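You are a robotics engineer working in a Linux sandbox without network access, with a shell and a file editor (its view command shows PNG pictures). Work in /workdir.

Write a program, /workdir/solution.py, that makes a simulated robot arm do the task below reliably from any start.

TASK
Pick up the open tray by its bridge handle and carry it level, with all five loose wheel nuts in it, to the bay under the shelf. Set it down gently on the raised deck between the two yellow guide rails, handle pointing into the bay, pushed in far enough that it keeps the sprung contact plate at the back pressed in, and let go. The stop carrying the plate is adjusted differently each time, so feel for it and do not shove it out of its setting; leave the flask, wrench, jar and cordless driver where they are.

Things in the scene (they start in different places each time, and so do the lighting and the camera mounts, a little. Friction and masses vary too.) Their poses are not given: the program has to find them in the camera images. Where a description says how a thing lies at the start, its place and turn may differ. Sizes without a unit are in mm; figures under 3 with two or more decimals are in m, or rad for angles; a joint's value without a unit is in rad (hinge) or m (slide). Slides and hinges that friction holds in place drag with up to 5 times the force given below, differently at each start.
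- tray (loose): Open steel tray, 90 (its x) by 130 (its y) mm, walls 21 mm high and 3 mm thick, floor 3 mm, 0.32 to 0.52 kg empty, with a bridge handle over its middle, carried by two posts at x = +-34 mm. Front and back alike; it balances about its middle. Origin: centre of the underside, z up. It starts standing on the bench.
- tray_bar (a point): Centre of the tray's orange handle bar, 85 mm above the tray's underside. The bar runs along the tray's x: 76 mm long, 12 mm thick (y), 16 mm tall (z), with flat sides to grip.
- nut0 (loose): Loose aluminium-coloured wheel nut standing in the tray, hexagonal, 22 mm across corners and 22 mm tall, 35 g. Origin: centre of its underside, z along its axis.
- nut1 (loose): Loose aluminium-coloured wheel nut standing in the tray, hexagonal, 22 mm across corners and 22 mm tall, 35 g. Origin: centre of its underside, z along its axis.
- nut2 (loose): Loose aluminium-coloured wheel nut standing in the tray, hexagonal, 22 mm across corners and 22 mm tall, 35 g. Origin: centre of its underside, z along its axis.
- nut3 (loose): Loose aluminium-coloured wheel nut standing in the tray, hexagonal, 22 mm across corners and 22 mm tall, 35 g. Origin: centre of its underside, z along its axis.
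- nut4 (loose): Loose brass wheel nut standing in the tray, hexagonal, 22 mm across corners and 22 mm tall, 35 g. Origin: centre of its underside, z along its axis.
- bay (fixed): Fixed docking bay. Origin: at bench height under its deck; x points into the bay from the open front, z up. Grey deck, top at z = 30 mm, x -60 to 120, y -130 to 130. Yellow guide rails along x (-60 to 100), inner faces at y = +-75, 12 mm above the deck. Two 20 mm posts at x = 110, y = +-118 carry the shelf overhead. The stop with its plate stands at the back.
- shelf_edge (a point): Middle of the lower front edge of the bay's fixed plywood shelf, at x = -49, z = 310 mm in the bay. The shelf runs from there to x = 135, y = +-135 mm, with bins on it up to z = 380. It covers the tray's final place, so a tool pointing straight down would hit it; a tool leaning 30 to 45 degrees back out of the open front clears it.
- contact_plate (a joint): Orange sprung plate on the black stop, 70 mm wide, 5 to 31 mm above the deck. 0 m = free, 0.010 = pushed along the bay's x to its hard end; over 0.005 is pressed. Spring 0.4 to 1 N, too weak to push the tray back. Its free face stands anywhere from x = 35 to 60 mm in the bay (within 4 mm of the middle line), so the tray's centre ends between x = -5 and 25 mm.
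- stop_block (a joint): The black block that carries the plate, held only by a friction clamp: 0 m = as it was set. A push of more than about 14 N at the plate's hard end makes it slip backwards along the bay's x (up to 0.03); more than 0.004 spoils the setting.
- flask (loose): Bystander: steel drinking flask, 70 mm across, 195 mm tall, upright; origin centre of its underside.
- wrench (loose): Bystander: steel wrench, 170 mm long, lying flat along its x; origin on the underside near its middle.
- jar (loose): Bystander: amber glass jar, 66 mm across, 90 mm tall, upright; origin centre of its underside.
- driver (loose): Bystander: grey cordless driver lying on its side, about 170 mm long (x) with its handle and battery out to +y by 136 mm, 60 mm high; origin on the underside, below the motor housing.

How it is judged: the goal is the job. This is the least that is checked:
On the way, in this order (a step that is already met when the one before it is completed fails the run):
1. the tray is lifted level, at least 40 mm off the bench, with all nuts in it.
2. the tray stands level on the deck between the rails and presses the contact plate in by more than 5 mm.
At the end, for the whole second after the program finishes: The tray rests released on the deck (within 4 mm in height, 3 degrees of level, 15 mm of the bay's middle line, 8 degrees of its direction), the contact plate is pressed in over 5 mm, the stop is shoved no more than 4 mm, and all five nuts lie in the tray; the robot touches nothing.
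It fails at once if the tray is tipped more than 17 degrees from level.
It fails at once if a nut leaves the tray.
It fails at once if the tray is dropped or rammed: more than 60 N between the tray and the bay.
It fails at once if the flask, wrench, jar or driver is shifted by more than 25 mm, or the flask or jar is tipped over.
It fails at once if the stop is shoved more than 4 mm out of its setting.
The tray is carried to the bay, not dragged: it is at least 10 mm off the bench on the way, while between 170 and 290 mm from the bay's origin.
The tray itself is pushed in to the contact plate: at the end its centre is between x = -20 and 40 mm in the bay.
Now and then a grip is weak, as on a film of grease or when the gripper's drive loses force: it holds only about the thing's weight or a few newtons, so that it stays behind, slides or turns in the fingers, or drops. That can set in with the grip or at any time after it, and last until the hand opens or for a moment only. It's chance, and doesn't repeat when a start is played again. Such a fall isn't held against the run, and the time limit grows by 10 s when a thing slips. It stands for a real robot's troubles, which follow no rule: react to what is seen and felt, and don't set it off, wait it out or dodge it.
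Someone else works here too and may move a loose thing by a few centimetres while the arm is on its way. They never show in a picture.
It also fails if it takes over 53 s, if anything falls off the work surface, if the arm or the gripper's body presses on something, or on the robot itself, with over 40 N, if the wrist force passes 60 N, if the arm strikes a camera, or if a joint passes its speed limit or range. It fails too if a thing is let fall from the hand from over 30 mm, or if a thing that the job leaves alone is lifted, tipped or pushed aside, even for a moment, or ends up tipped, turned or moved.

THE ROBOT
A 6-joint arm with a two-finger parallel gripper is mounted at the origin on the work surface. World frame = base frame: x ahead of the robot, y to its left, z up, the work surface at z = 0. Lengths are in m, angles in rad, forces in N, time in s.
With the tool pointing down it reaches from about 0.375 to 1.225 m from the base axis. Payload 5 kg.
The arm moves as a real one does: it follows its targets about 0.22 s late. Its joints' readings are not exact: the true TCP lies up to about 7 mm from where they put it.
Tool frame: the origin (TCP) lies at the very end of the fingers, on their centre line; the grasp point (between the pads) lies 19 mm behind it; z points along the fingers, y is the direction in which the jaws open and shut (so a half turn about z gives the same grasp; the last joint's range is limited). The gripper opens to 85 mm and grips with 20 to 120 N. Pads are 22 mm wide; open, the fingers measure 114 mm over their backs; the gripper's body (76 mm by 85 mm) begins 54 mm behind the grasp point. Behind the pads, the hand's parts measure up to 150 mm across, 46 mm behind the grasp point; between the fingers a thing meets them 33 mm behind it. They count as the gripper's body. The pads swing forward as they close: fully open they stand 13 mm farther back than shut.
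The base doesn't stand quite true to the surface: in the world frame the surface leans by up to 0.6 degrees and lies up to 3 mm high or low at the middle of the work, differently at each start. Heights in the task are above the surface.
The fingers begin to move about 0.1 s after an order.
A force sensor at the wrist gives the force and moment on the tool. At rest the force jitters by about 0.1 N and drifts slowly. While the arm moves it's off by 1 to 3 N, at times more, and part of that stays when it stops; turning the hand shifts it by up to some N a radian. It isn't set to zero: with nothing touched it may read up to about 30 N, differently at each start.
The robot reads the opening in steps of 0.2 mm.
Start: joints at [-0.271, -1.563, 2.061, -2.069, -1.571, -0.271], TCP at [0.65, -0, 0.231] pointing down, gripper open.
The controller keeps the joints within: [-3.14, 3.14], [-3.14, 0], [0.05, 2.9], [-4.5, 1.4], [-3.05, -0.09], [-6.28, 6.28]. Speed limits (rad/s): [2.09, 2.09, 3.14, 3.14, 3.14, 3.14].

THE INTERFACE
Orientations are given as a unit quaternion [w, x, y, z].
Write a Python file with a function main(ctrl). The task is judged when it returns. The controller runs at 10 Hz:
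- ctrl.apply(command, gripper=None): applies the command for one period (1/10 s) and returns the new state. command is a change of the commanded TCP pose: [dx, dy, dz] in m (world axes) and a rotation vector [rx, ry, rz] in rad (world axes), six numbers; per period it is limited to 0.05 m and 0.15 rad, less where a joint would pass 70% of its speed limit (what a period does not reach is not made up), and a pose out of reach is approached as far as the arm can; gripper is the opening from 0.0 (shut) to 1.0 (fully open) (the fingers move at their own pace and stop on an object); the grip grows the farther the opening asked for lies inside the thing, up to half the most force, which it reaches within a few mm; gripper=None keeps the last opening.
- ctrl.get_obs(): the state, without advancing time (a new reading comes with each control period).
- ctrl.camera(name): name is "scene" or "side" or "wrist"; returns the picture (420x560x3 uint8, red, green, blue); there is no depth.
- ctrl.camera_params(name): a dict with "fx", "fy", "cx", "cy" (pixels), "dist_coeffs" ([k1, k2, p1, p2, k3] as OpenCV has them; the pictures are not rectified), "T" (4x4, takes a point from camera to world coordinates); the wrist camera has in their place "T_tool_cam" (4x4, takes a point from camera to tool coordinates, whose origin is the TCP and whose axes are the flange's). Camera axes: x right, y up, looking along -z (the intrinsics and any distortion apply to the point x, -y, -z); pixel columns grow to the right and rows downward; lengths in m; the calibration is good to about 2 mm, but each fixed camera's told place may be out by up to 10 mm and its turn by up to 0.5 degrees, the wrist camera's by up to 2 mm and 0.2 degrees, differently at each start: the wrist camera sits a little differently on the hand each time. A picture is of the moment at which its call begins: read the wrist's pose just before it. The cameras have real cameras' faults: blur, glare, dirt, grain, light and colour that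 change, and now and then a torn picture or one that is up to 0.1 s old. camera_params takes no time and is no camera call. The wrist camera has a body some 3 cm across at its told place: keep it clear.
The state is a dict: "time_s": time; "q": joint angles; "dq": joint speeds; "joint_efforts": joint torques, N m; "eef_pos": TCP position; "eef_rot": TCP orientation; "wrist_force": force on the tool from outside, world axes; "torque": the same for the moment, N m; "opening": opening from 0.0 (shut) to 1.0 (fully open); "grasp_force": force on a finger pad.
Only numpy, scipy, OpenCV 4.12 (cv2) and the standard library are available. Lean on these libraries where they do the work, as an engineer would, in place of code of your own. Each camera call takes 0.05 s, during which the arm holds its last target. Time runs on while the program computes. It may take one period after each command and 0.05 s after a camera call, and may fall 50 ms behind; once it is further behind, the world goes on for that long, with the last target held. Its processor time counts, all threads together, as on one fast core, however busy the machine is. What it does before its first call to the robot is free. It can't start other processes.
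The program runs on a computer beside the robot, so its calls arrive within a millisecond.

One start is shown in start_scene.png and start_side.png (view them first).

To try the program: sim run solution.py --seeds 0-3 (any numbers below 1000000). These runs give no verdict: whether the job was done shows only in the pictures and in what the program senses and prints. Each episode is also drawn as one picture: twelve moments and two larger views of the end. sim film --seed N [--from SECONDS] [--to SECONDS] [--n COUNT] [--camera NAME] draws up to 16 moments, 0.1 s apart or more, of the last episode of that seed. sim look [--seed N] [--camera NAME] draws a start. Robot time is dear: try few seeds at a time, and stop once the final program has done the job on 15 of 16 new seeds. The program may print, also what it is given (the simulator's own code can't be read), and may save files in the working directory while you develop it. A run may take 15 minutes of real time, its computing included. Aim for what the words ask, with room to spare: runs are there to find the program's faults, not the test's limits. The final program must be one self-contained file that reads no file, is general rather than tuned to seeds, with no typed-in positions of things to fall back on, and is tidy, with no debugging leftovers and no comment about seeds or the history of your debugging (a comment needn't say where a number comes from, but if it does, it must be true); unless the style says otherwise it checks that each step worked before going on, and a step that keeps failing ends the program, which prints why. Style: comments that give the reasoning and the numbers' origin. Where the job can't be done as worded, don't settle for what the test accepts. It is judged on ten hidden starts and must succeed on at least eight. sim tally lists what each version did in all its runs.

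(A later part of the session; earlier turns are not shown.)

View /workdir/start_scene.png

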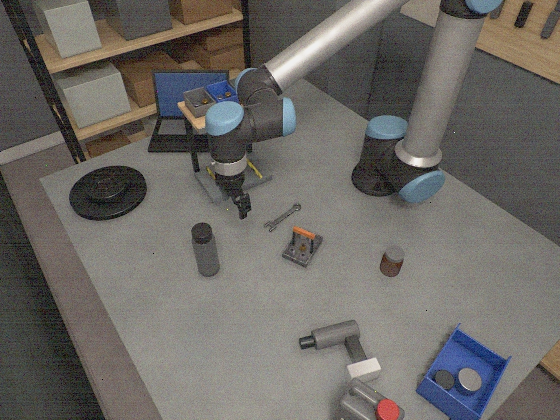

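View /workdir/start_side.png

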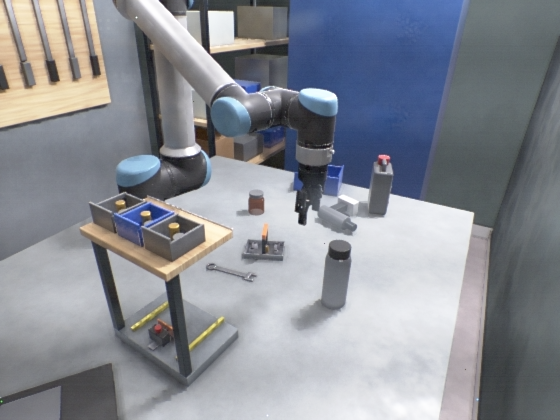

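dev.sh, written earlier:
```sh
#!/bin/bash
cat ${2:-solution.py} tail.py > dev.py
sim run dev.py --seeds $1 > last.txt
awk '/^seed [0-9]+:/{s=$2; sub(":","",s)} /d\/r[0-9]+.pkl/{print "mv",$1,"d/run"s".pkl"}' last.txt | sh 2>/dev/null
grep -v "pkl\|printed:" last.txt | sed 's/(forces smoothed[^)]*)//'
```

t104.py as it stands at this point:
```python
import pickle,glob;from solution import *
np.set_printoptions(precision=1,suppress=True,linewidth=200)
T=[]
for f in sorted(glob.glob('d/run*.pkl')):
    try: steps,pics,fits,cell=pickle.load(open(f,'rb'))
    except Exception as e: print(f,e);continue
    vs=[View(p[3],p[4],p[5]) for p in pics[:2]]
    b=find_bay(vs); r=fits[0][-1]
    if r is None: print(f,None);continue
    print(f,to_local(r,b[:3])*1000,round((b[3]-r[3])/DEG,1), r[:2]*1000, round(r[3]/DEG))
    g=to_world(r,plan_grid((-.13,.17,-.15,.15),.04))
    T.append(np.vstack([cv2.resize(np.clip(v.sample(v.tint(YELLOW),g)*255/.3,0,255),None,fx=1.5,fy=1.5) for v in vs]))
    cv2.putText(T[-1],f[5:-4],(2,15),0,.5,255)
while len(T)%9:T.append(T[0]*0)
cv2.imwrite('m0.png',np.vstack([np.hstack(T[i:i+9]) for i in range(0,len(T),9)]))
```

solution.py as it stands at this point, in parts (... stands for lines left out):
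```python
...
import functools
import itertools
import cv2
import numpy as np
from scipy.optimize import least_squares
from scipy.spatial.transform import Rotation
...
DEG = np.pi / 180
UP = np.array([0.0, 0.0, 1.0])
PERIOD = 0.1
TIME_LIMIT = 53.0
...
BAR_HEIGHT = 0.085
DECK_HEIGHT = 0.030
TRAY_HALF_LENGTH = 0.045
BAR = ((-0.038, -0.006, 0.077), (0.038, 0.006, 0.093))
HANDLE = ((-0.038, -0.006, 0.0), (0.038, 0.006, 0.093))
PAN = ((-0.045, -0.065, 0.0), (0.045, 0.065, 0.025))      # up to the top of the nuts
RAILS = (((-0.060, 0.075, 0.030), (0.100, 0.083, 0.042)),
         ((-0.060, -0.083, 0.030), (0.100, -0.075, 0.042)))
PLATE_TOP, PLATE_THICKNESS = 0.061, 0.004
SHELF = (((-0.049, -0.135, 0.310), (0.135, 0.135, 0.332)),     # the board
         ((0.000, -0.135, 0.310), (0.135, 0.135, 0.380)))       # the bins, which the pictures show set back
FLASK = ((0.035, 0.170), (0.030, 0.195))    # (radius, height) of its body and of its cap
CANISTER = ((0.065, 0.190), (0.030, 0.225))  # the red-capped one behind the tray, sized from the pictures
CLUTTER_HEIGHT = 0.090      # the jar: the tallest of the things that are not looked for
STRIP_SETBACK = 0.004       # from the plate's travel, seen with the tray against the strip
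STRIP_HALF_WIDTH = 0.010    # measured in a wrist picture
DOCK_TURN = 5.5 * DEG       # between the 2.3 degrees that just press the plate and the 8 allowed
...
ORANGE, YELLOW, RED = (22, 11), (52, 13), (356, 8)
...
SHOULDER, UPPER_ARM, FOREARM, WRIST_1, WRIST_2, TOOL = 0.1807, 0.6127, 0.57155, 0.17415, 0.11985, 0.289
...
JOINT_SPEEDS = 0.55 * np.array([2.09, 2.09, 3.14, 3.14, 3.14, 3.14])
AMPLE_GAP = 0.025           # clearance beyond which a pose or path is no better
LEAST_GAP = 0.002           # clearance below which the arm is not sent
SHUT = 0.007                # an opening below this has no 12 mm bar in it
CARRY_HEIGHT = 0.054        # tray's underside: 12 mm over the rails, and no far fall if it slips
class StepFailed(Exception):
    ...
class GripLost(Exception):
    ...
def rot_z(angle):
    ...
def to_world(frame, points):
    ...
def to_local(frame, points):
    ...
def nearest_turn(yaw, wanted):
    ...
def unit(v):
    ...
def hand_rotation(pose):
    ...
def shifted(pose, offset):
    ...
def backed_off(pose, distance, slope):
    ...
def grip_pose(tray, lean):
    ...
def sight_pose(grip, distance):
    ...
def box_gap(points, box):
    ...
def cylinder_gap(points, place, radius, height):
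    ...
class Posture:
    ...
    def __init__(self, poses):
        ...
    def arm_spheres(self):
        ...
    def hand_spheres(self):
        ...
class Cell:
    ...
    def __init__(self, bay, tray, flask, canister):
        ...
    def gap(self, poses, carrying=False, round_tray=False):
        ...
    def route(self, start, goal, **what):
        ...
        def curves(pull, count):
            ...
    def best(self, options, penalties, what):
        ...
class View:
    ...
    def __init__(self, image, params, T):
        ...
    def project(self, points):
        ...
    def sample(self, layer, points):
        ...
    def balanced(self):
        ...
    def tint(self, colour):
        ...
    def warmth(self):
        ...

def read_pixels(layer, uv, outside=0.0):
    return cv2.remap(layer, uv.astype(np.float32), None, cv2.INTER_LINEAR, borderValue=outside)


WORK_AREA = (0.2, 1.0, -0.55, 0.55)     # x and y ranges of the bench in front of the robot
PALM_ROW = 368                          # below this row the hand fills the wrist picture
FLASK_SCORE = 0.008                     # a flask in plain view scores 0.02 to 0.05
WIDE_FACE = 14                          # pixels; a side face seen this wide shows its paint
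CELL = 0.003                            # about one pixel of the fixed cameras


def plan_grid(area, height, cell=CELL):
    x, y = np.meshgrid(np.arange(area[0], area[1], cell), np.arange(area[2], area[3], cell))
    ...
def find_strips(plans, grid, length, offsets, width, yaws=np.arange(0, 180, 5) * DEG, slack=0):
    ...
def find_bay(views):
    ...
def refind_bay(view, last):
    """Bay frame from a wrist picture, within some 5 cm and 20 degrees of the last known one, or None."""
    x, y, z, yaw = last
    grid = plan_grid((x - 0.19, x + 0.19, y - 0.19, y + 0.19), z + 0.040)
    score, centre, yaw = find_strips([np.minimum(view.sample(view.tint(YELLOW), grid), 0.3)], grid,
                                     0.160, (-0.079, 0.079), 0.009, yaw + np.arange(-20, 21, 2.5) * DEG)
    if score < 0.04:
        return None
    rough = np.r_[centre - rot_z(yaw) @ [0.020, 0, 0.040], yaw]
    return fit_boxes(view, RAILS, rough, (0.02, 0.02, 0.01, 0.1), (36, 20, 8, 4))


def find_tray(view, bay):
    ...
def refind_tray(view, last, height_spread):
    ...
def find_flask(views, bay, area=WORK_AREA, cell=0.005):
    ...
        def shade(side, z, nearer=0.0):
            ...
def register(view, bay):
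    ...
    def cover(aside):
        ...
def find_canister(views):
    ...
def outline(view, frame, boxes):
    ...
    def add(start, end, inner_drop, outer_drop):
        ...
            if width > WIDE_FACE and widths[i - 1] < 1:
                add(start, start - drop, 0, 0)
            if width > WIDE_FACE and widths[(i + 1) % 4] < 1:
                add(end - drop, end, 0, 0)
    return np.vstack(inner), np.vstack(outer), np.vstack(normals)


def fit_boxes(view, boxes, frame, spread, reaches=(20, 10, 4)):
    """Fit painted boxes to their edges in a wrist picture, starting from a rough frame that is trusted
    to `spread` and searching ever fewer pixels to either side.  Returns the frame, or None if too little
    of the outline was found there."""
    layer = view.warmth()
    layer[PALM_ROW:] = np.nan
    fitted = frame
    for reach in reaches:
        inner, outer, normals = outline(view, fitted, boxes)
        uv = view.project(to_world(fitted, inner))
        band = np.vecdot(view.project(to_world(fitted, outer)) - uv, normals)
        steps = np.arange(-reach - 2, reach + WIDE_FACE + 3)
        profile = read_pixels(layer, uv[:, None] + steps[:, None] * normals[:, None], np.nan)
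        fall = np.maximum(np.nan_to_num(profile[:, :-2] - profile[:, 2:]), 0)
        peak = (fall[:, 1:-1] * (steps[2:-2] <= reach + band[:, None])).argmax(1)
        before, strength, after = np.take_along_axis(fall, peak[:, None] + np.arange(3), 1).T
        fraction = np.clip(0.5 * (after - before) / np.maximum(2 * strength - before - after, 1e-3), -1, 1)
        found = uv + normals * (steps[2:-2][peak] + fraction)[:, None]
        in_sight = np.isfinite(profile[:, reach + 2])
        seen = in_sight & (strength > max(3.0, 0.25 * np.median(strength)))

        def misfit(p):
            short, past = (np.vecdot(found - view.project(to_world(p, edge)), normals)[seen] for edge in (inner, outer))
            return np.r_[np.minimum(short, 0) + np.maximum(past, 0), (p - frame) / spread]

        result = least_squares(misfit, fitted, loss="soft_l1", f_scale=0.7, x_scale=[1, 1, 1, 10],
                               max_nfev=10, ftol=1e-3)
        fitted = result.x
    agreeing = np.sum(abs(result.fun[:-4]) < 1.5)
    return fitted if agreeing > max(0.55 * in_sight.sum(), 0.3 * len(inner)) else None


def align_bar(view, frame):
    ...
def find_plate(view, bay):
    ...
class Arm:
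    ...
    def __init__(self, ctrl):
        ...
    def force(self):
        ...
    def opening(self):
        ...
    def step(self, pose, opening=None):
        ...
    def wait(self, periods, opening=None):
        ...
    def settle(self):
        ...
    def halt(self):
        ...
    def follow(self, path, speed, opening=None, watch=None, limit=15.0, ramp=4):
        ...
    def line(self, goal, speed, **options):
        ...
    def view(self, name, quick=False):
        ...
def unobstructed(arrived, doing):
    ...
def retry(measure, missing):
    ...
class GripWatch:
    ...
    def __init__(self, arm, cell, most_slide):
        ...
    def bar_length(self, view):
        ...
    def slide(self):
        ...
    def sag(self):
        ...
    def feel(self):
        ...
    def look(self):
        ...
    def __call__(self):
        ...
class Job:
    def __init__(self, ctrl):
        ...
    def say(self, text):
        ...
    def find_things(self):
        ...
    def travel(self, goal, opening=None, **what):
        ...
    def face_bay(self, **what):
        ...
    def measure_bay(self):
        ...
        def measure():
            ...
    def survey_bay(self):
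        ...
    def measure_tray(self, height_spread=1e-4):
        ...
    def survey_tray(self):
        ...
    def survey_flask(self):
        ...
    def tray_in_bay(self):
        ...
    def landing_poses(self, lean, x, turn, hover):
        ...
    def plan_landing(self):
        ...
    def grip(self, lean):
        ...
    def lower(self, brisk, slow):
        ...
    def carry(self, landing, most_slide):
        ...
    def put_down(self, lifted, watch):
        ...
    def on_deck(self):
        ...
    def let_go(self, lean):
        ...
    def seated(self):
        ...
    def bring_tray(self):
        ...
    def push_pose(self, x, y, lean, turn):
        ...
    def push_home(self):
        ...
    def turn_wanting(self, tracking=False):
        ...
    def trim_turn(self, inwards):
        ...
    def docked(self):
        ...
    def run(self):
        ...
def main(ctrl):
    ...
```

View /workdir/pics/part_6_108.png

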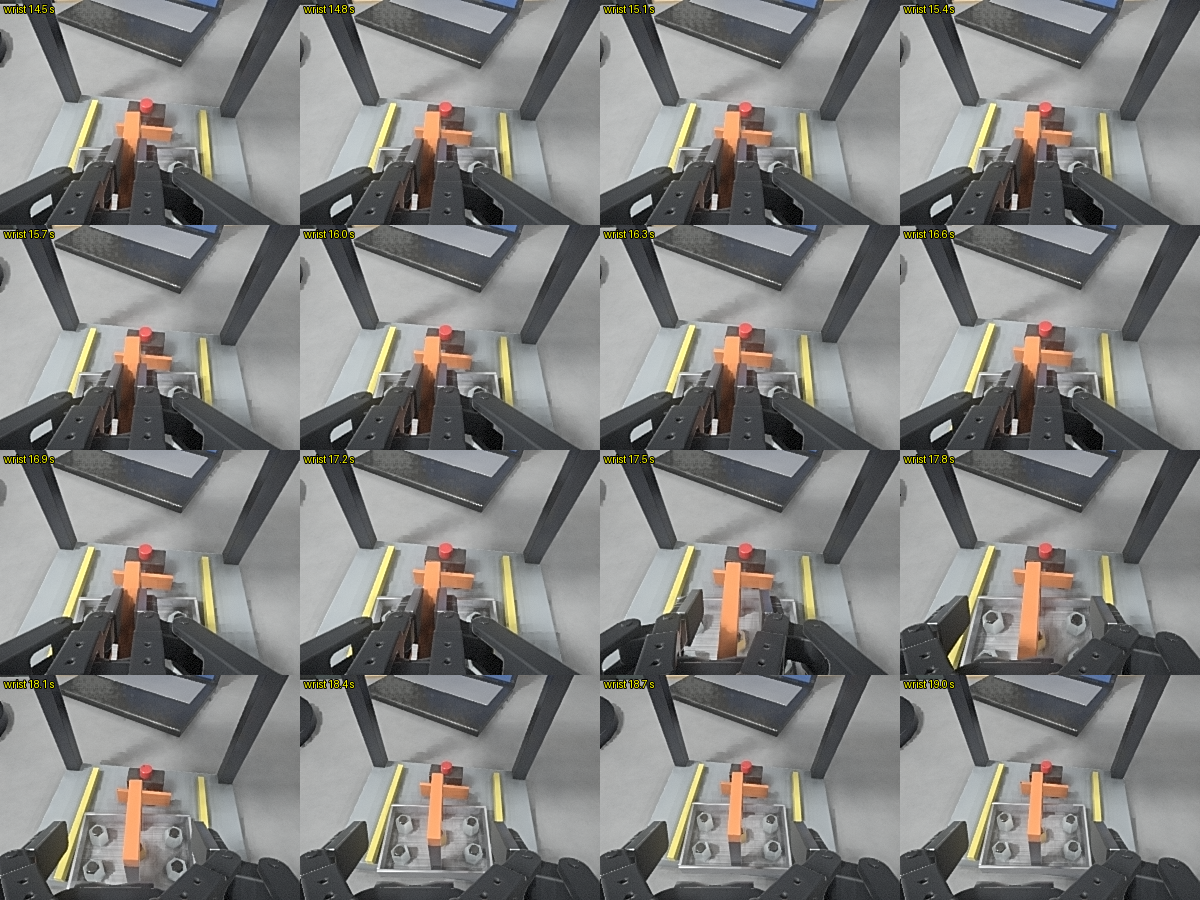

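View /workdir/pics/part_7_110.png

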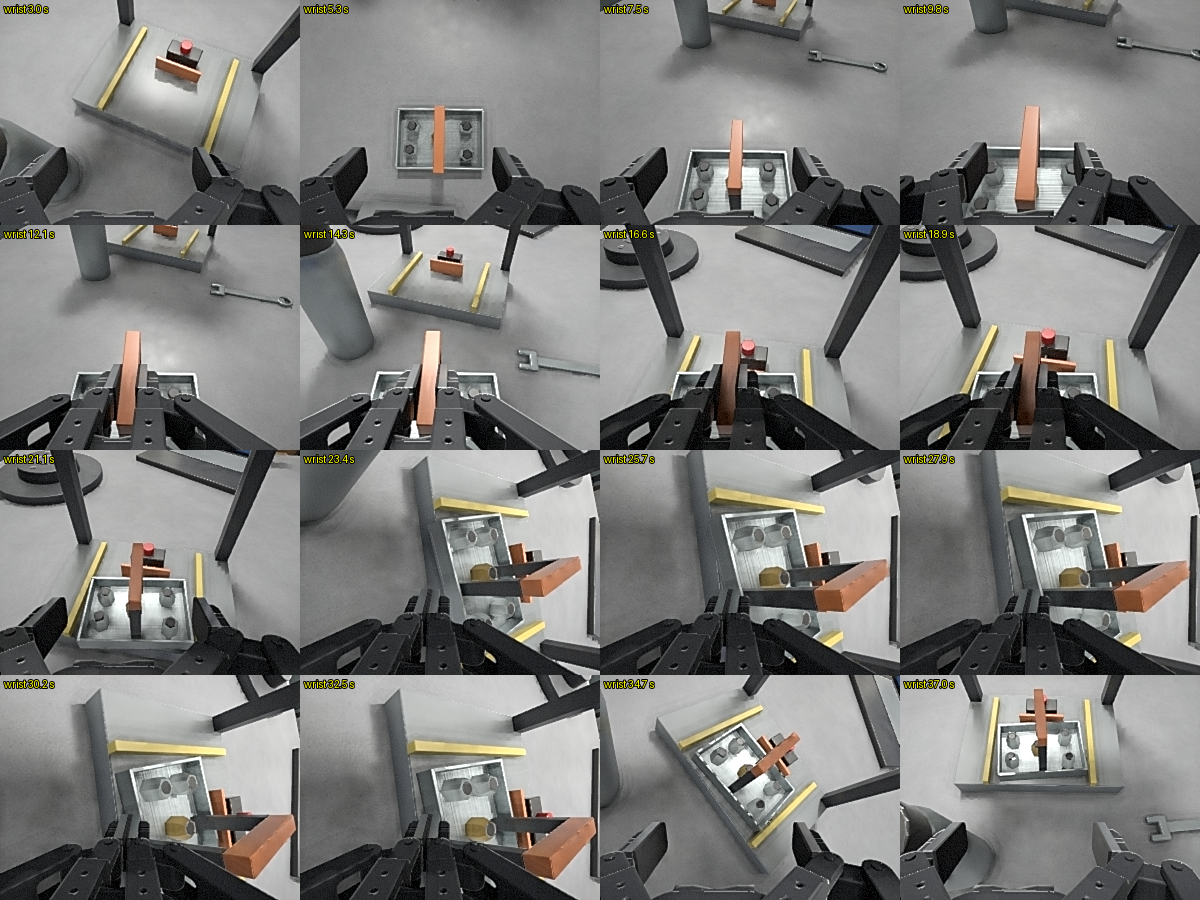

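```bash
cd /workdir && ./dev.sh 110 | grep -v gap; cat > t106.py <<'EOF'
import pickle;from solution import *
np.set_printoptions(precision=4,suppress=True,linewidth=200)
steps,pics,fits,cell=pickle.load(open('d/run110.pkl','rb'))
T=[];U=[]
for t,k,_,boxes,fr,sp,a,r in fits:
  if len(boxes)==2:
    p=pics[k];v=View(p[3],p[4],p[5]);print(t,r,find_plate(v,r))
    x,y=np.meshgrid(np.arange(0.0,0.1,.00018),np.arange(-.05,.05,.00018));g=to_world(r,np.stack([x,y,x*0+PLATE_TOP],-1))
    im=cv2.remap(p[3],v.project(g).astype('f4'),None,1)[:,:,::-1].copy();c=int((find_plate(v,r)+.004)/.00018);im[:80,c]=(0,255,0)
    U.append(cv2.resize(im,(560,560)));T.append(p[3][:,:,::-1]);b=r
t,k,_,boxes,fr,sp,a,r=fits[-1];print(to_local(b,r[:3]))
cv2.imwrite('m0.png',np.vstack([np.hstack(T),np.hstack(U)]))
EOF
python3 t106.py
```

View /workdir/m0.png

```text
seed 110: ran (37.3 s, 1.05 s of it while the program computed)
  peaks : {'wrist_N': 7.43, 'joint_speed': 0.5}
          flask 0.026 [0.73 0.02] [array([0., 0.]), array([0., 0.])]
      3.3 s  bay measured, plate at x = 34.8 mm
          flask 0.028 [0.732 0.01 ] [array([ 0.   , -0.014]), array([0.002, 0.006])]
      5.4 s  lean 58 deg, landing at x = -22 mm, turned 8.0 deg
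     12.6 s  tray lifted, 6.6 N
     19.3 s  tray set down, +1.5 mm from the expected height
     20.9 s  pushing with lean 46 deg, turned 20 deg
     28.0 s  stop felt +5.8 mm from where it was seen
     28.1 s  trimming the tray's turn by -1.7 deg
     35.8 s  plate pressed 9.7 mm, tray -3.4 mm off the middle, turned 5.0 deg
    done: the tray is docked
          slides 0.5 0.5 0.5 0.0 0.0 0.0 0.0 -0.5 -0.5 0.0
seed 110 drawn, picture: /workdir/pics/film_74_110.png
1 run
3.4417 [ 0.6146 -0.1383  0.0056 -1.6923] 0.03477254968962938
35.9417 [ 0.6162 -0.1353  0.0057 -1.6984] 0.04445657388792976
[-0.0038 -0.0034  0.03  ]
```

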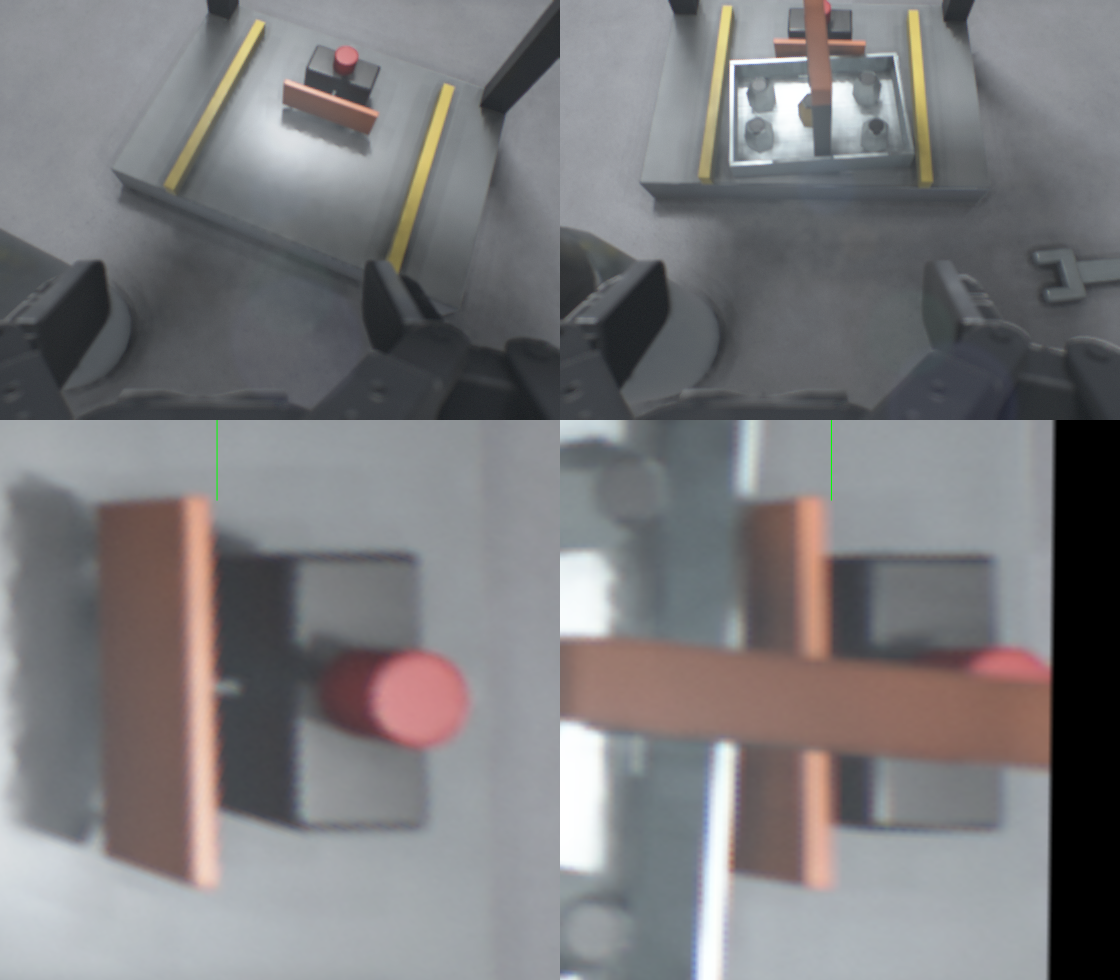

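```bash
cd /workdir && cat > t107.py <<'EOF'
import pickle;from solution import *
steps,pics,fits,cell=pickle.load(open('d/run110.pkl','rb'))
U=[]
for t,k,_,boxes,fr,sp,a,r in fits:
  if len(boxes)==2:
    p=pics[k];v=View(p[3],p[4],p[5])
    x,y=np.meshgrid(np.arange(-0.08,0.13,.00025),np.arange(-.11,.11,.00025));g=to_world(r,np.stack([x,y,x*0+.042],-1))
    im=cv2.remap(p[3],v.project(g).astype('f4'),None,1)[:,:,::-1].copy()
    for (x0,y0,_),(x1,y1,_) in RAILS: cv2.rectangle(im,(int((x0+.08)/.00025),int((y0+.11)/.00025)),(int((x1+.08)/.00025),int((y1+.11)/.00025)),(255,0,0),1)
    U.append(im)
cv2.imwrite('m0.png',np.hstack(U))
F=np.array([s[2]['wrist_force'] for s in steps]);tt=np.array([s[2]['time_s'] for s in steps]);m=(tt>24.5)&(tt<33.5)
d=-(F[m]-F[m][0])@rot_z(r[3])[:,0];print('largest push',d.max())
EOF
python3 t107.py
```

View /workdir/m0.png

```text
largest push 7.922643428092033
```

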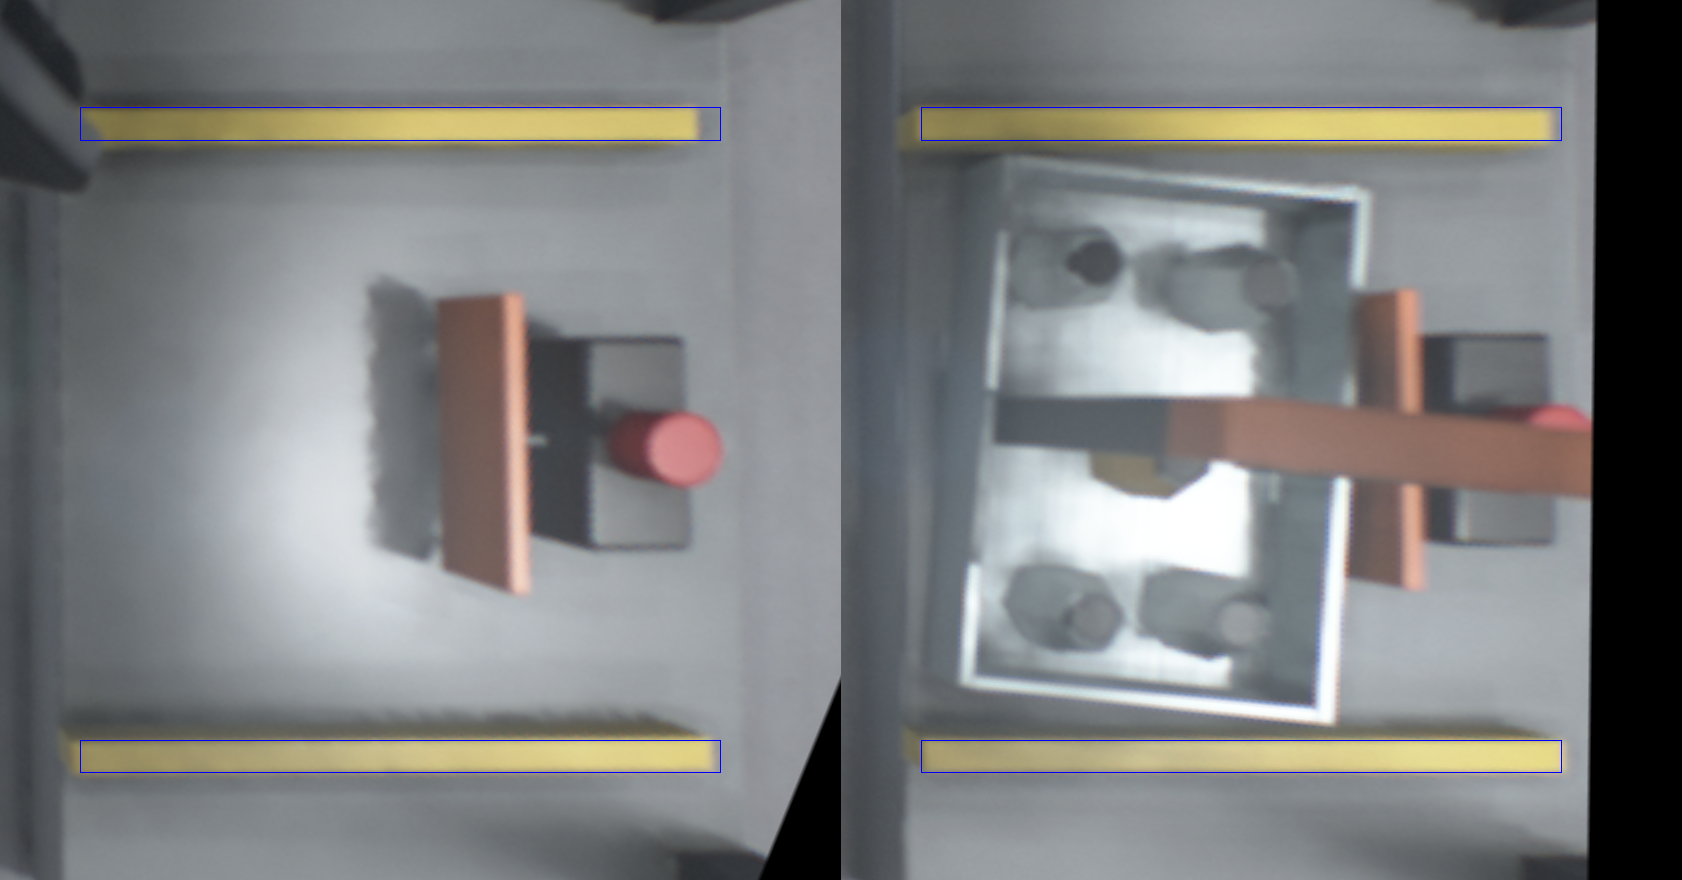

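```bash
cd /workdir && sim run solution.py --seeds 112-115 | sed 's/(forces smoothed[^)]*)//' | tee fin4.txt
```

```text
seed 112: ran (35.82 s, 0.77 s of it while the program computed)
  peaks : {'wrist_N': 6.92, 'joint_speed': 0.53}
  printed:
      3.5 s  bay measured, plate at x = 44.0 mm
      5.4 s  lean 64 deg, landing at x = -42 mm, turned 5.5 deg
     11.2 s  tray lifted, 8.4 N
     17.6 s  tray set down, +1.1 mm from the expected height
     19.2 s  pushing with lean 54 deg, turned 10 deg
     27.2 s  stop felt +4.9 mm from where it was seen
     27.3 s  trimming the tray's turn by -1.2 deg
     34.4 s  plate pressed 6.0 mm, tray -0.9 mm off the middle, turned 5.4 deg
    done: the tray is docked
seed 113: ran (41.33 s, 0.78 s of it while the program computed)
  peaks : {'wrist_N': 8.98, 'joint_speed': 0.42}
  printed:
      3.3 s  bay measured, plate at x = 36.5 mm
      5.7 s  lean 52 deg, landing at x = -22 mm, turned 5.5 deg
     11.2 s  the tray slid in the fingers
     14.1 s  lean 52 deg, landing at x = -22 mm, turned 5.5 deg
     19.5 s  tray lifted, 6.9 N
     27.1 s  tray set down, -0.3 mm from the expected height
     28.7 s  pushing with lean 46 deg, turned 0 deg
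     35.0 s  stop felt +3.7 mm from where it was seen
     39.9 s  plate pressed 6.8 mm, tray -1.5 mm off the middle, turned 4.5 deg
    done: the tray is docked
seed 114: ran (34.18 s, 0.78 s of it while the program computed)
  peaks : {'wrist_N': 11.6, 'joint_speed': 0.44}
  printed:
      3.3 s  bay measured, plate at x = 57.9 mm
      5.3 s  lean 52 deg, landing at x = -22 mm, turned 5.5 deg
     11.6 s  tray lifted, 7.0 N
     18.5 s  tray set down, -0.3 mm from the expected height
     20.1 s  pushing with lean 46 deg, turned 0 deg
     27.9 s  stop felt +4.6 mm from where it was seen
     32.7 s  plate pressed 6.6 mm, tray +0.5 mm off the middle, turned 5.8 deg
    done: the tray is docked
seed 115: ran (47.57 s, 0.77 s of it while the program computed)
  peaks : {'wrist_N': 7.59, 'joint_speed': 0.46}
  printed:
      3.0 s  bay measured, plate at x = 41.1 mm
      4.8 s  lean 50 deg, landing at x = -22 mm, turned 5.5 deg
     10.2 s  the tray slid in the fingers
     13.0 s  lean 50 deg, landing at x = -22 mm, turned 5.5 deg
     17.9 s  the tray slid in the fingers
     20.7 s  lean 50 deg, landing at x = -22 mm, turned 5.5 deg
     26.6 s  tray lifted, 7.4 N
     33.7 s  tray set down, -2.0 mm from the expected height
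     35.3 s  pushing with lean 46 deg, turned 20 deg
     41.6 s  stop felt +3.1 mm from where it was seen
     46.1 s  plate pressed 4.1 mm, tray +0.1 mm off the middle, turned 5.0 deg
    stopped: the tray does not stand properly against the pressed plate
seed 112 drawn, picture: /workdir/pics/film_78_112.png
seed 113 drawn, picture: /workdir/pics/film_78_113.png
seed 114 drawn, picture: /workdir/pics/film_78_114.png
seed 115 drawn, picture: /workdir/pics/film_78_115.png
4 run
```

View /workdir/pics/film_78_115.png

```bash
cd /workdir && sim film --seed 115 --from 9.0 --to 10.5 --n 16 --camera wrist; sim film --seed 115 --from 41 --to 44 --n 16 --camera wrist
```

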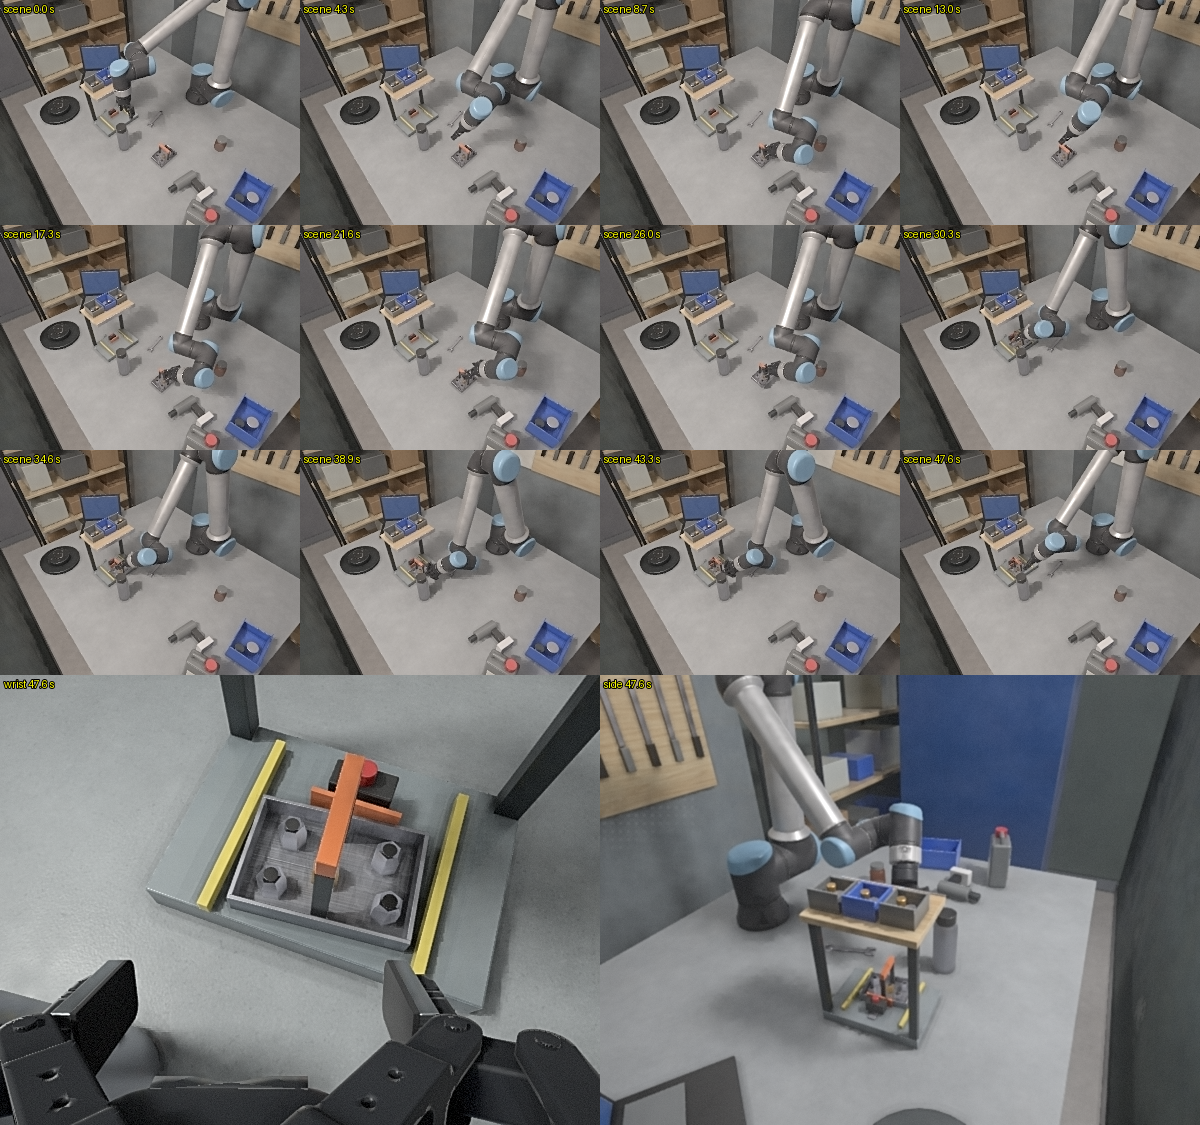

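```text
picture: /workdir/pics/part_8_115.png
picture: /workdir/pics/part_9_115.png
```

View /workdir/pics/part_8_115.png

```bash
cd /workdir && ./dev.sh 115; sed -i 's/run110/run115/' t106.py; python3 t106.py
```

View /workdir/m0.png

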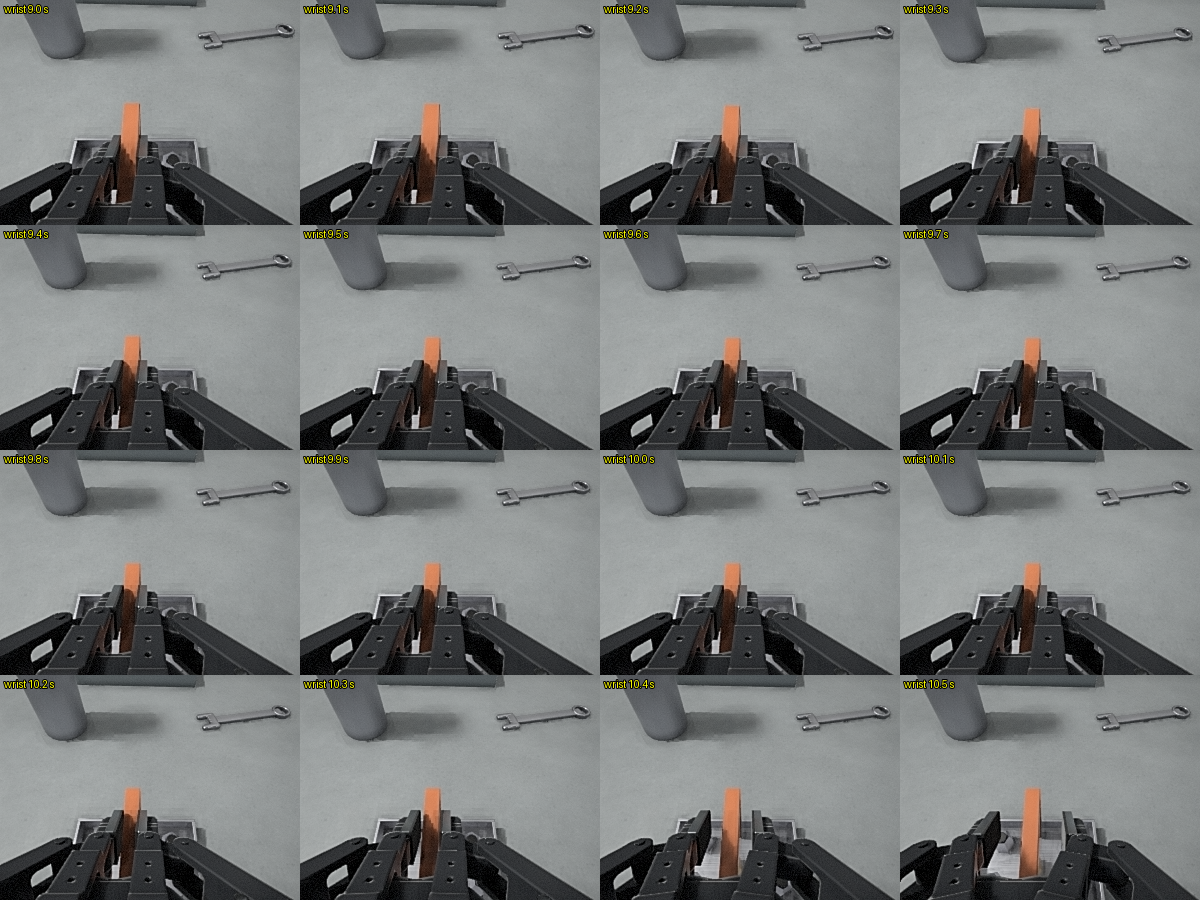

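```text
seed 115: ran (41.93 s, 0.88 s of it while the program computed)
  peaks : {'wrist_N': 7.77, 'joint_speed': 0.46}
          flask 0.009 [0.705 0.005] [array([0., 0.]), array([0., 0.])]
          gap look into the bay [28.]
      3.0 s  bay measured, plate at x = 41.1 mm
          gap look at the tray [212.]
          flask 0.012 [0.704 0.016] [array([-0.006,  0.01 ]), array([0.   , 0.014])]
          gap set the tray down [124. 155.  25.  40.  25.]
      4.9 s  lean 50 deg, landing at x = -22 mm, turned 5.5 deg
     11.0 s  tray lifted, 7.5 N
     18.1 s  tray set down, -2.0 mm from the expected height
          gap leave the handle [24.]
          gap push the tray in [22. 26. 28.]
     19.7 s  pushing with lean 46 deg, turned 20 deg
     26.0 s  stop felt +3.1 mm from where it was seen
          gap look into the bay [26.]
     30.6 s  plate pressed 4.2 mm, tray +0.1 mm off the middle, turned 4.9 deg
          gap push the tray in [28. 29. 28.]
     30.6 s  pushing with lean 46 deg, turned 20 deg
     35.9 s  stop felt +2.8 mm from where it was seen
          gap look into the bay [26.]
     40.5 s  plate pressed 4.1 mm, tray +0.1 mm off the middle, turned 4.9 deg
    stopped: the tray does not stand properly against the pressed plate
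          slides 0.0 0.0 0.0 0.0 -0.5 -0.5 -0.5 0.0 -1.0
seed 115 drawn, picture: /workdir/pics/film_79_115.png
1 run
3.175 [ 0.6203 -0.1741  0.0043 -1.5139] 0.04106685293579815
30.725 [ 0.6203 -0.1766  0.004  -1.5076] 0.04524925980460276
40.625 [ 0.6203 -0.1767  0.004  -1.5075] 0.045139939710605884
[-0.0044  0.0001  0.03  ]
```

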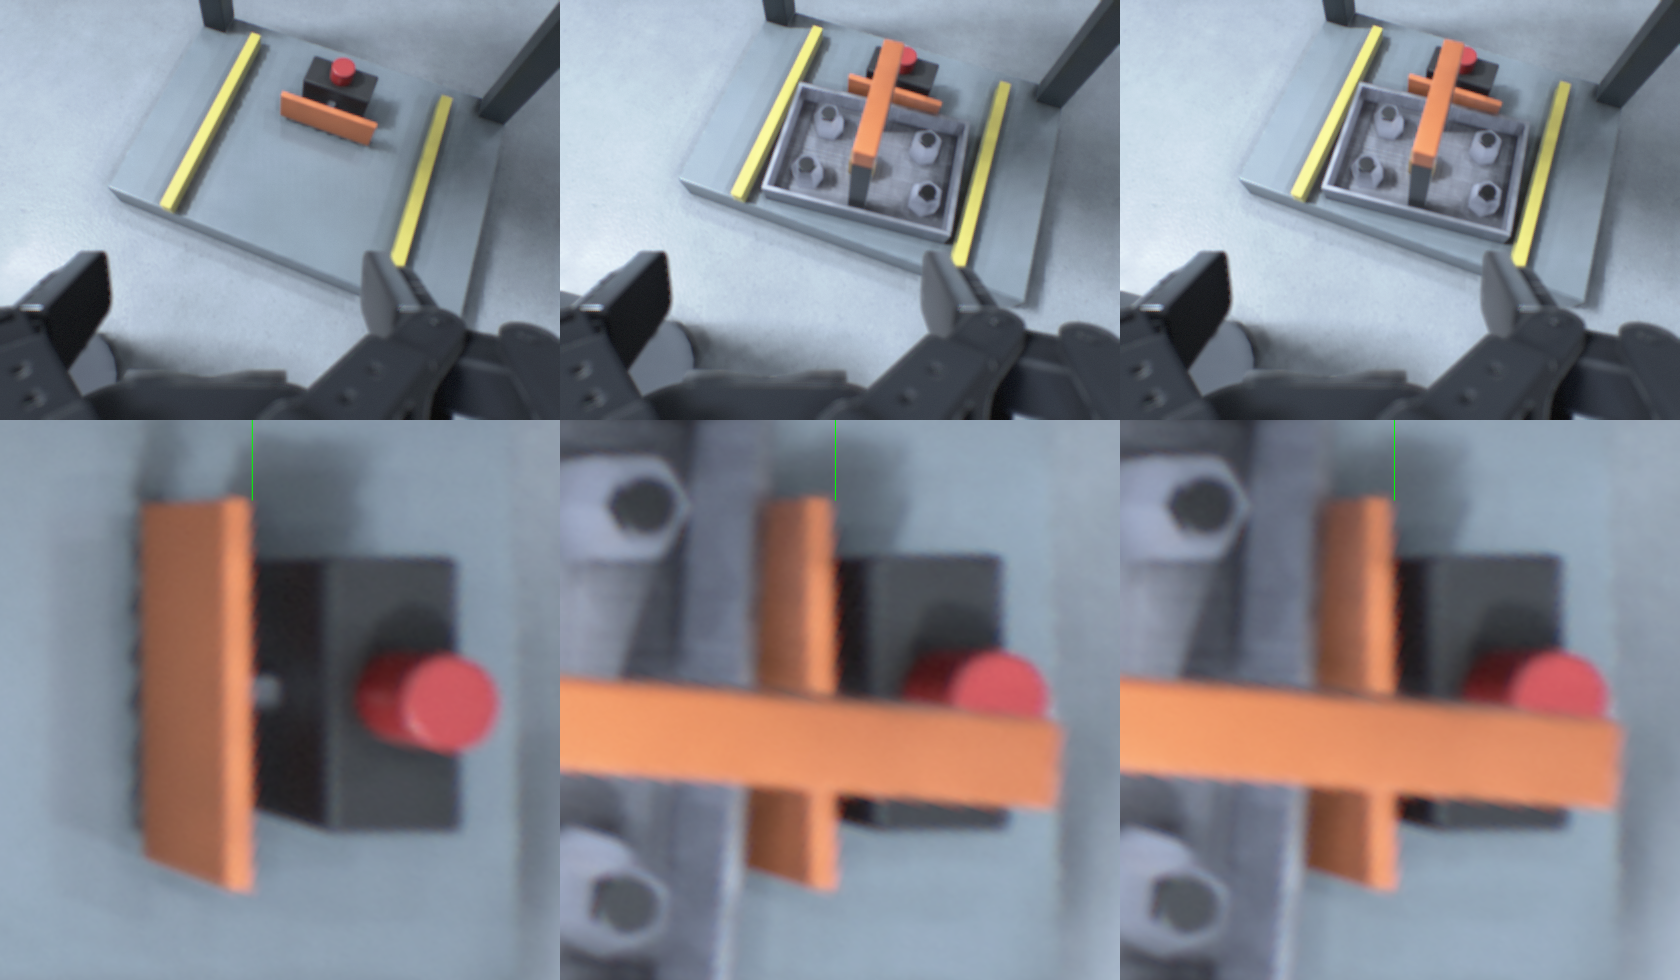

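```bash
cd /workdir && cp solution.py v69.py && python3 - <<'EOF'
s=open('solution.py').read()
def rep(a,b):
    global s
    assert s.count(a)==1,(s.count(a),a)
    s=s.replace(a,b)
rep("FLASK_SCORE = 0.008 ","FINGER_ROW = 240                        # the open fingers' tips reach up to about row 250\nFLASK_SCORE = 0.008 ")
rep("def fit_boxes(view, boxes, frame, spread, reaches=(20, 10, 4)):","def fit_boxes(view, boxes, frame, spread, reaches, last_row=PALM_ROW):")
rep("layer[PALM_ROW:] = np.nan","layer[last_row:] = np.nan")
rep("""    return fit_boxes(view, RAILS, rough, (0.02, 0.02, 0.01, 0.1), (36, 20, 8, 4))""","""    # A fingertip in front of a rail would pass for the rail's end.
    return fit_boxes(view, RAILS, rough, (0.02, 0.02, 0.01, 0.1), (36, 20, 8, 4), FINGER_ROW)""")
open('solution.py','w').write(s)
EOF
cat > t108.py <<'EOF'
import pickle,glob,v69,solution;from solution import *
np.set_printoptions(precision=1,suppress=True,linewidth=200)
def block(v,b,x0):
    x,y=np.meshgrid(np.arange(x0-.006,x0+.006,.0002),np.r_[np.linspace(-.021,-.014,8),np.linspace(.014,.021,8)])
    g=v.sample(v.rgb[...,2].copy(),to_world(b,np.stack([x,y,x*0+PLATE_TOP],-1)));r=np.median(g[:,6:]-g[:,:-6],0)
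    w=np.maximum(r-.6*r.max(),0);return np.average(x[0,3:-3],weights=w)
def ends(v,b):
    x,y=np.meshgrid(np.arange(.088,.112,.0002),np.linspace(.077,.081,5));o=[]
    for s in(-1,1):
        g=v.sample(v.warmth(),to_world(b,np.stack([x,s*y,x*0+.042],-1)));r=-np.mean(g[:,10:]-g[:,:-10],0)
        o.append(np.average(x[0,5:-5],weights=np.maximum(r-.6*r.max(),0)+1e-9))
    return np.mean(o)
tips=[]
for f in sorted(glob.glob('d/run*.pkl')):
    steps,pics,fits,cell=pickle.load(open(f,'rb'))
    L=[x for x in fits if len(x[3])==2 and x[-1] is not None]
    if L[-1][0]<20: continue
    V=[View(*pics[x[1]][3:6]) for x in (L[0],L[-1])];out=[]
    for m in (v69,solution):
        B=[m.refind_bay(v,x[-1]) for v,x in zip(V,(L[0],L[-1]))]
        P=[find_plate(v,b) for v,b in zip(V,B)];out.append(P[1]-P[0])
    K=[block(v,b,P[0]+.041) for v,b in zip(V,B)];E=[ends(v,b) for v,b in zip(V,B)]
    print(f[5:-4].ljust(4),'old,new,vs far ends,vs block',np.r_[out,out[1]-E[1]+E[0],out[1]-K[1]+K[0]]*1000,'plate0 %.1f'%(P[0]*1000),np.r_[to_local(L[0][-1],B[0][:3])*1000,(B[0][3]-L[0][-1][3])/DEG])
EOF
python3 t108.py
```

```text
0    old,new,vs far ends,vs block [5.9 5.8 6.  6. ] plate0 49.5 [-0.1 -0.   0.   0. ]
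1    old,new,vs far ends,vs block [5.9 5.9 5.9 6. ] plate0 57.8 [ 0. -0. -0.  0.]
10   old,new,vs far ends,vs block [6.8 6.8 6.7 6.6] plate0 46.3 [ 0. -0.  0.  0.]
11   old,new,vs far ends,vs block [7.1 7.  7.1 7.4] plate0 59.6 [-0.1  0.   0.   0. ]
110  old,new,vs far ends,vs block [9.7 6.2 6.8 6.8] plate0 38.2 [-3.5  0.3  0.  -0.6]
115  old,new,vs far ends,vs block [4.1 6.7 6.6 6.8] plate0 41.1 [ 0.1  0.  -0.1 -0. ]
12   old,new,vs far ends,vs block [7.4 7.4 6.7 7.4] plate0 57.5 [ 0.  0. -0. -0.]
13   old,new,vs far ends,vs block [7.2 7.2 7.2 7.1] plate0 58.4 [-0.  0.  0. -0.]
14   old,new,vs far ends,vs block [7.1 7.7 7.2 7.8] plate0 46.4 [ 0.6 -0.  -0.1  0. ]
15   old,new,vs far ends,vs block [6.7 6.7 6.4 6.5] plate0 43.1 [ 0. -0. -0.  0.]
16   old,new,vs far ends,vs block [6.7 6.7 6.7 6.9] plate0 36.8 [ 0. -0. -0. -0.]
17   old,new,vs far ends,vs block [6.1 6.1 6.3 6.6] plate0 54.7 [ 0.  0. -0.  0.]
19   old,new,vs far ends,vs block [7.3 7.3 7.1 8.3] plate0 43.4 [-0.  0.  0. -0.]
2    old,new,vs far ends,vs block [5.3 5.3 5.3 5.6] plate0 43.2 [ 0.  0.  0. -0.]
21   old,new,vs far ends,vs block [5.9 5.9 5.9 6. ] plate0 59.2 [-0. -0.  0. -0.]
22   old,new,vs far ends,vs block [6.9 6.9 6.9 7.1] plate0 36.6 [ 0. -0.  0. -0.]
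3    old,new,vs far ends,vs block [6.5 6.5 6.6 7. ] plate0 54.1 [ 0.  0. -0. -0.]
4    old,new,vs far ends,vs block [6.3 6.3 6.1 6.4] plate0 57.7 [-0.  0.  0. -0.]
5    old,new,vs far ends,vs block [6.4 6.5 6.4 6.5] plate0 37.3 [ 0.  0.  0. -0.]
6    old,new,vs far ends,vs block [6.9 6.9 6.9 7.2] plate0 52.4 [-0. -0.  0. -0.]
7    old,new,vs far ends,vs block [6.5 6.5 6.4 6.7] plate0 55.9 [-0. -0.  0. -0.]
8    old,new,vs far ends,vs block [6.4 6.  6.2 6.7] plate0 38.4 [-0.4  0.   0.1 -0. ]
9    old,new,vs far ends,vs block [6.7 6.7 6.7 6.8] plate0 35.9 [ 0. -0.  0.  0.]
```

```bash
cd /workdir && cat > t109.py <<'EOF'
import pickle,glob;from solution import *
import solution
np.set_printoptions(precision=3,suppress=True,linewidth=200)
S=[]
for i in range(24):
    D=pickle.load(open(f'd/start{i}.pkl','rb'));S.append((i,[View(np.median(D[c][1],0),D[c][0],D[c][0]['T']) for c in ('scene','side')]))
for i in (103,110,115):
    pics=pickle.load(open(f'd/run{i}.pkl','rb'))[1];S.append((i,[View(*p[3:6]) for p in pics[:2]]))
mm=cv2.minMaxLoc
for i,V in S:
    bay=find_bay(V);keep=[]
    cv2.minMaxLoc=lambda a:(keep.append(a.copy()),mm(a))[1]
    s,fl=find_flask(V,bay);cv2.minMaxLoc=mm
    g=plan_grid(WORK_AREA,0,.005);t=keep[0];t[np.linalg.norm(g-fl,axis=-1)<.06]=0
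    print(i,'%.4f second %.4f'%(s,np.sqrt(t.max())),fl[:2])
cv2.imwrite('m0.png',np.hstack([v.rgb[:,:,::-1] for v in S[-1][1]]).astype('u1'))
EOF
python3 t109.py
```

View /workdir/m0.png

```text
0 0.0387 second 0.0049 [0.695 0.05 ]
1 0.0215 second 0.0041 [0.775 0.085]
2 0.0292 second 0.0047 [0.745 0.03 ]
3 0.0427 second 0.0041 [0.785 0.06 ]
4 0.0542 second 0.0044 [0.765 0.03 ]
5 0.0326 second 0.0046 [0.77  0.035]
6 0.0240 second 0.0046 [0.76  0.085]
7 0.0341 second 0.0040 [ 0.735 -0.01 ]
8 0.0291 second 0.0029 [ 0.77 -0.01]
9 0.0314 second 0.0031 [0.76 0.06]
10 0.0344 second 0.0060 [0.74 0.07]
11 0.0319 second 0.0042 [0.755 0.015]
12 0.0165 second 0.0033 [0.765 0.01 ]
13 0.0380 second 0.0055 [0.725 0.07 ]
14 0.0261 second 0.0039 [0.805 0.035]
15 0.0361 second 0.0049 [0.76 0.04]
16 0.0243 second 0.0029 [0.8   0.035]
17 0.0341 second 0.0031 [ 0.74  -0.015]
18 0.0317 second 0.0033 [0.74 0.08]
19 0.0400 second 0.0069 [0.745 0.05 ]
20 0.0312 second 0.0059 [0.765 0.015]
21 0.0193 second 0.0040 [0.785 0.03 ]
22 0.0423 second 0.0042 [0.7  0.04]
23 0.0391 second 0.0032 [0.77  0.055]
103 0.0225 second 0.0047 [0.705 0.   ]
110 0.0264 second 0.0028 [0.73 0.02]
115 0.0093 second 0.0037 [0.705 0.005]
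```

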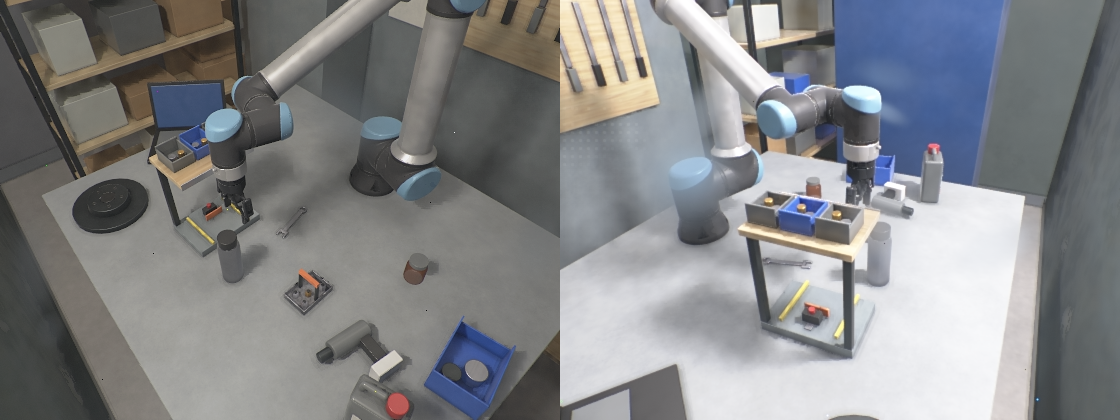

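```bash
cd /workdir && cat > t110.py <<'EOF'
exec(open('t109.py').read().split("mm=cv2")[0])
mm=cv2.minMaxLoc
for i,V in S:
    bay=find_bay(V);keep=[];s2,f2=find_flask(V,bay)
    cv2.minMaxLoc=lambda a:(keep.append(a.copy()),mm(a))[1]
    s,fl=find_flask(V[:1],bay);cv2.minMaxLoc=mm
    g=plan_grid(WORK_AREA,0,.005);t=keep[0];t[np.linalg.norm(g-fl,axis=-1)<.06]=0
    print(i,'%.4f second %.4f'%(s*s,t.max()),(fl-f2)[:2]*1000)
EOF
python3 t110.py
```

```text
0 0.0338 second 0.0216 [-5. -5.]
1 0.0291 second 0.0237 [5. 5.]
2 0.0277 second 0.0135 [-5. 10.]
3 0.0432 second 0.0308 [0. 5.]
4 0.0561 second 0.0204 [0. 0.]
5 0.0271 second 0.0148 [5. 0.]
6 0.0250 second 0.0158 [ 0. -5.]
7 0.0283 second 0.0263 [-140.  495.]
8 0.0288 second 0.0189 [5. 5.]
9 0.0323 second 0.0123 [ 5. 10.]
10 0.0377 second 0.0251 [5. 0.]
11 0.0582 second 0.0205 [-5. -5.]
12 0.0197 second 0.0171 [-175.  515.]
13 0.0332 second 0.0279 [-180.  420.]
14 0.0405 second 0.0167 [5. 0.]
15 0.0402 second 0.0195 [0. 5.]
16 0.0293 second 0.0198 [5. 0.]
17 0.0383 second 0.0371 [-185.  510.]
18 0.0328 second 0.0200 [ 5. -5.]
19 0.0427 second 0.0216 [-5.  5.]
20 0.0190 second 0.0179 [ 0. -5.]
21 0.0217 second 0.0098 [-230.  450.]
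22 0.0320 second 0.0111 [0. 0.]
23 0.0427 second 0.0328 [5. 5.]
103 0.0333 second 0.0323 [-150.  530.]
110 0.0248 second 0.0167 [-170.  525.]
115 0.0323 second 0.0200 [5. 0.]
```

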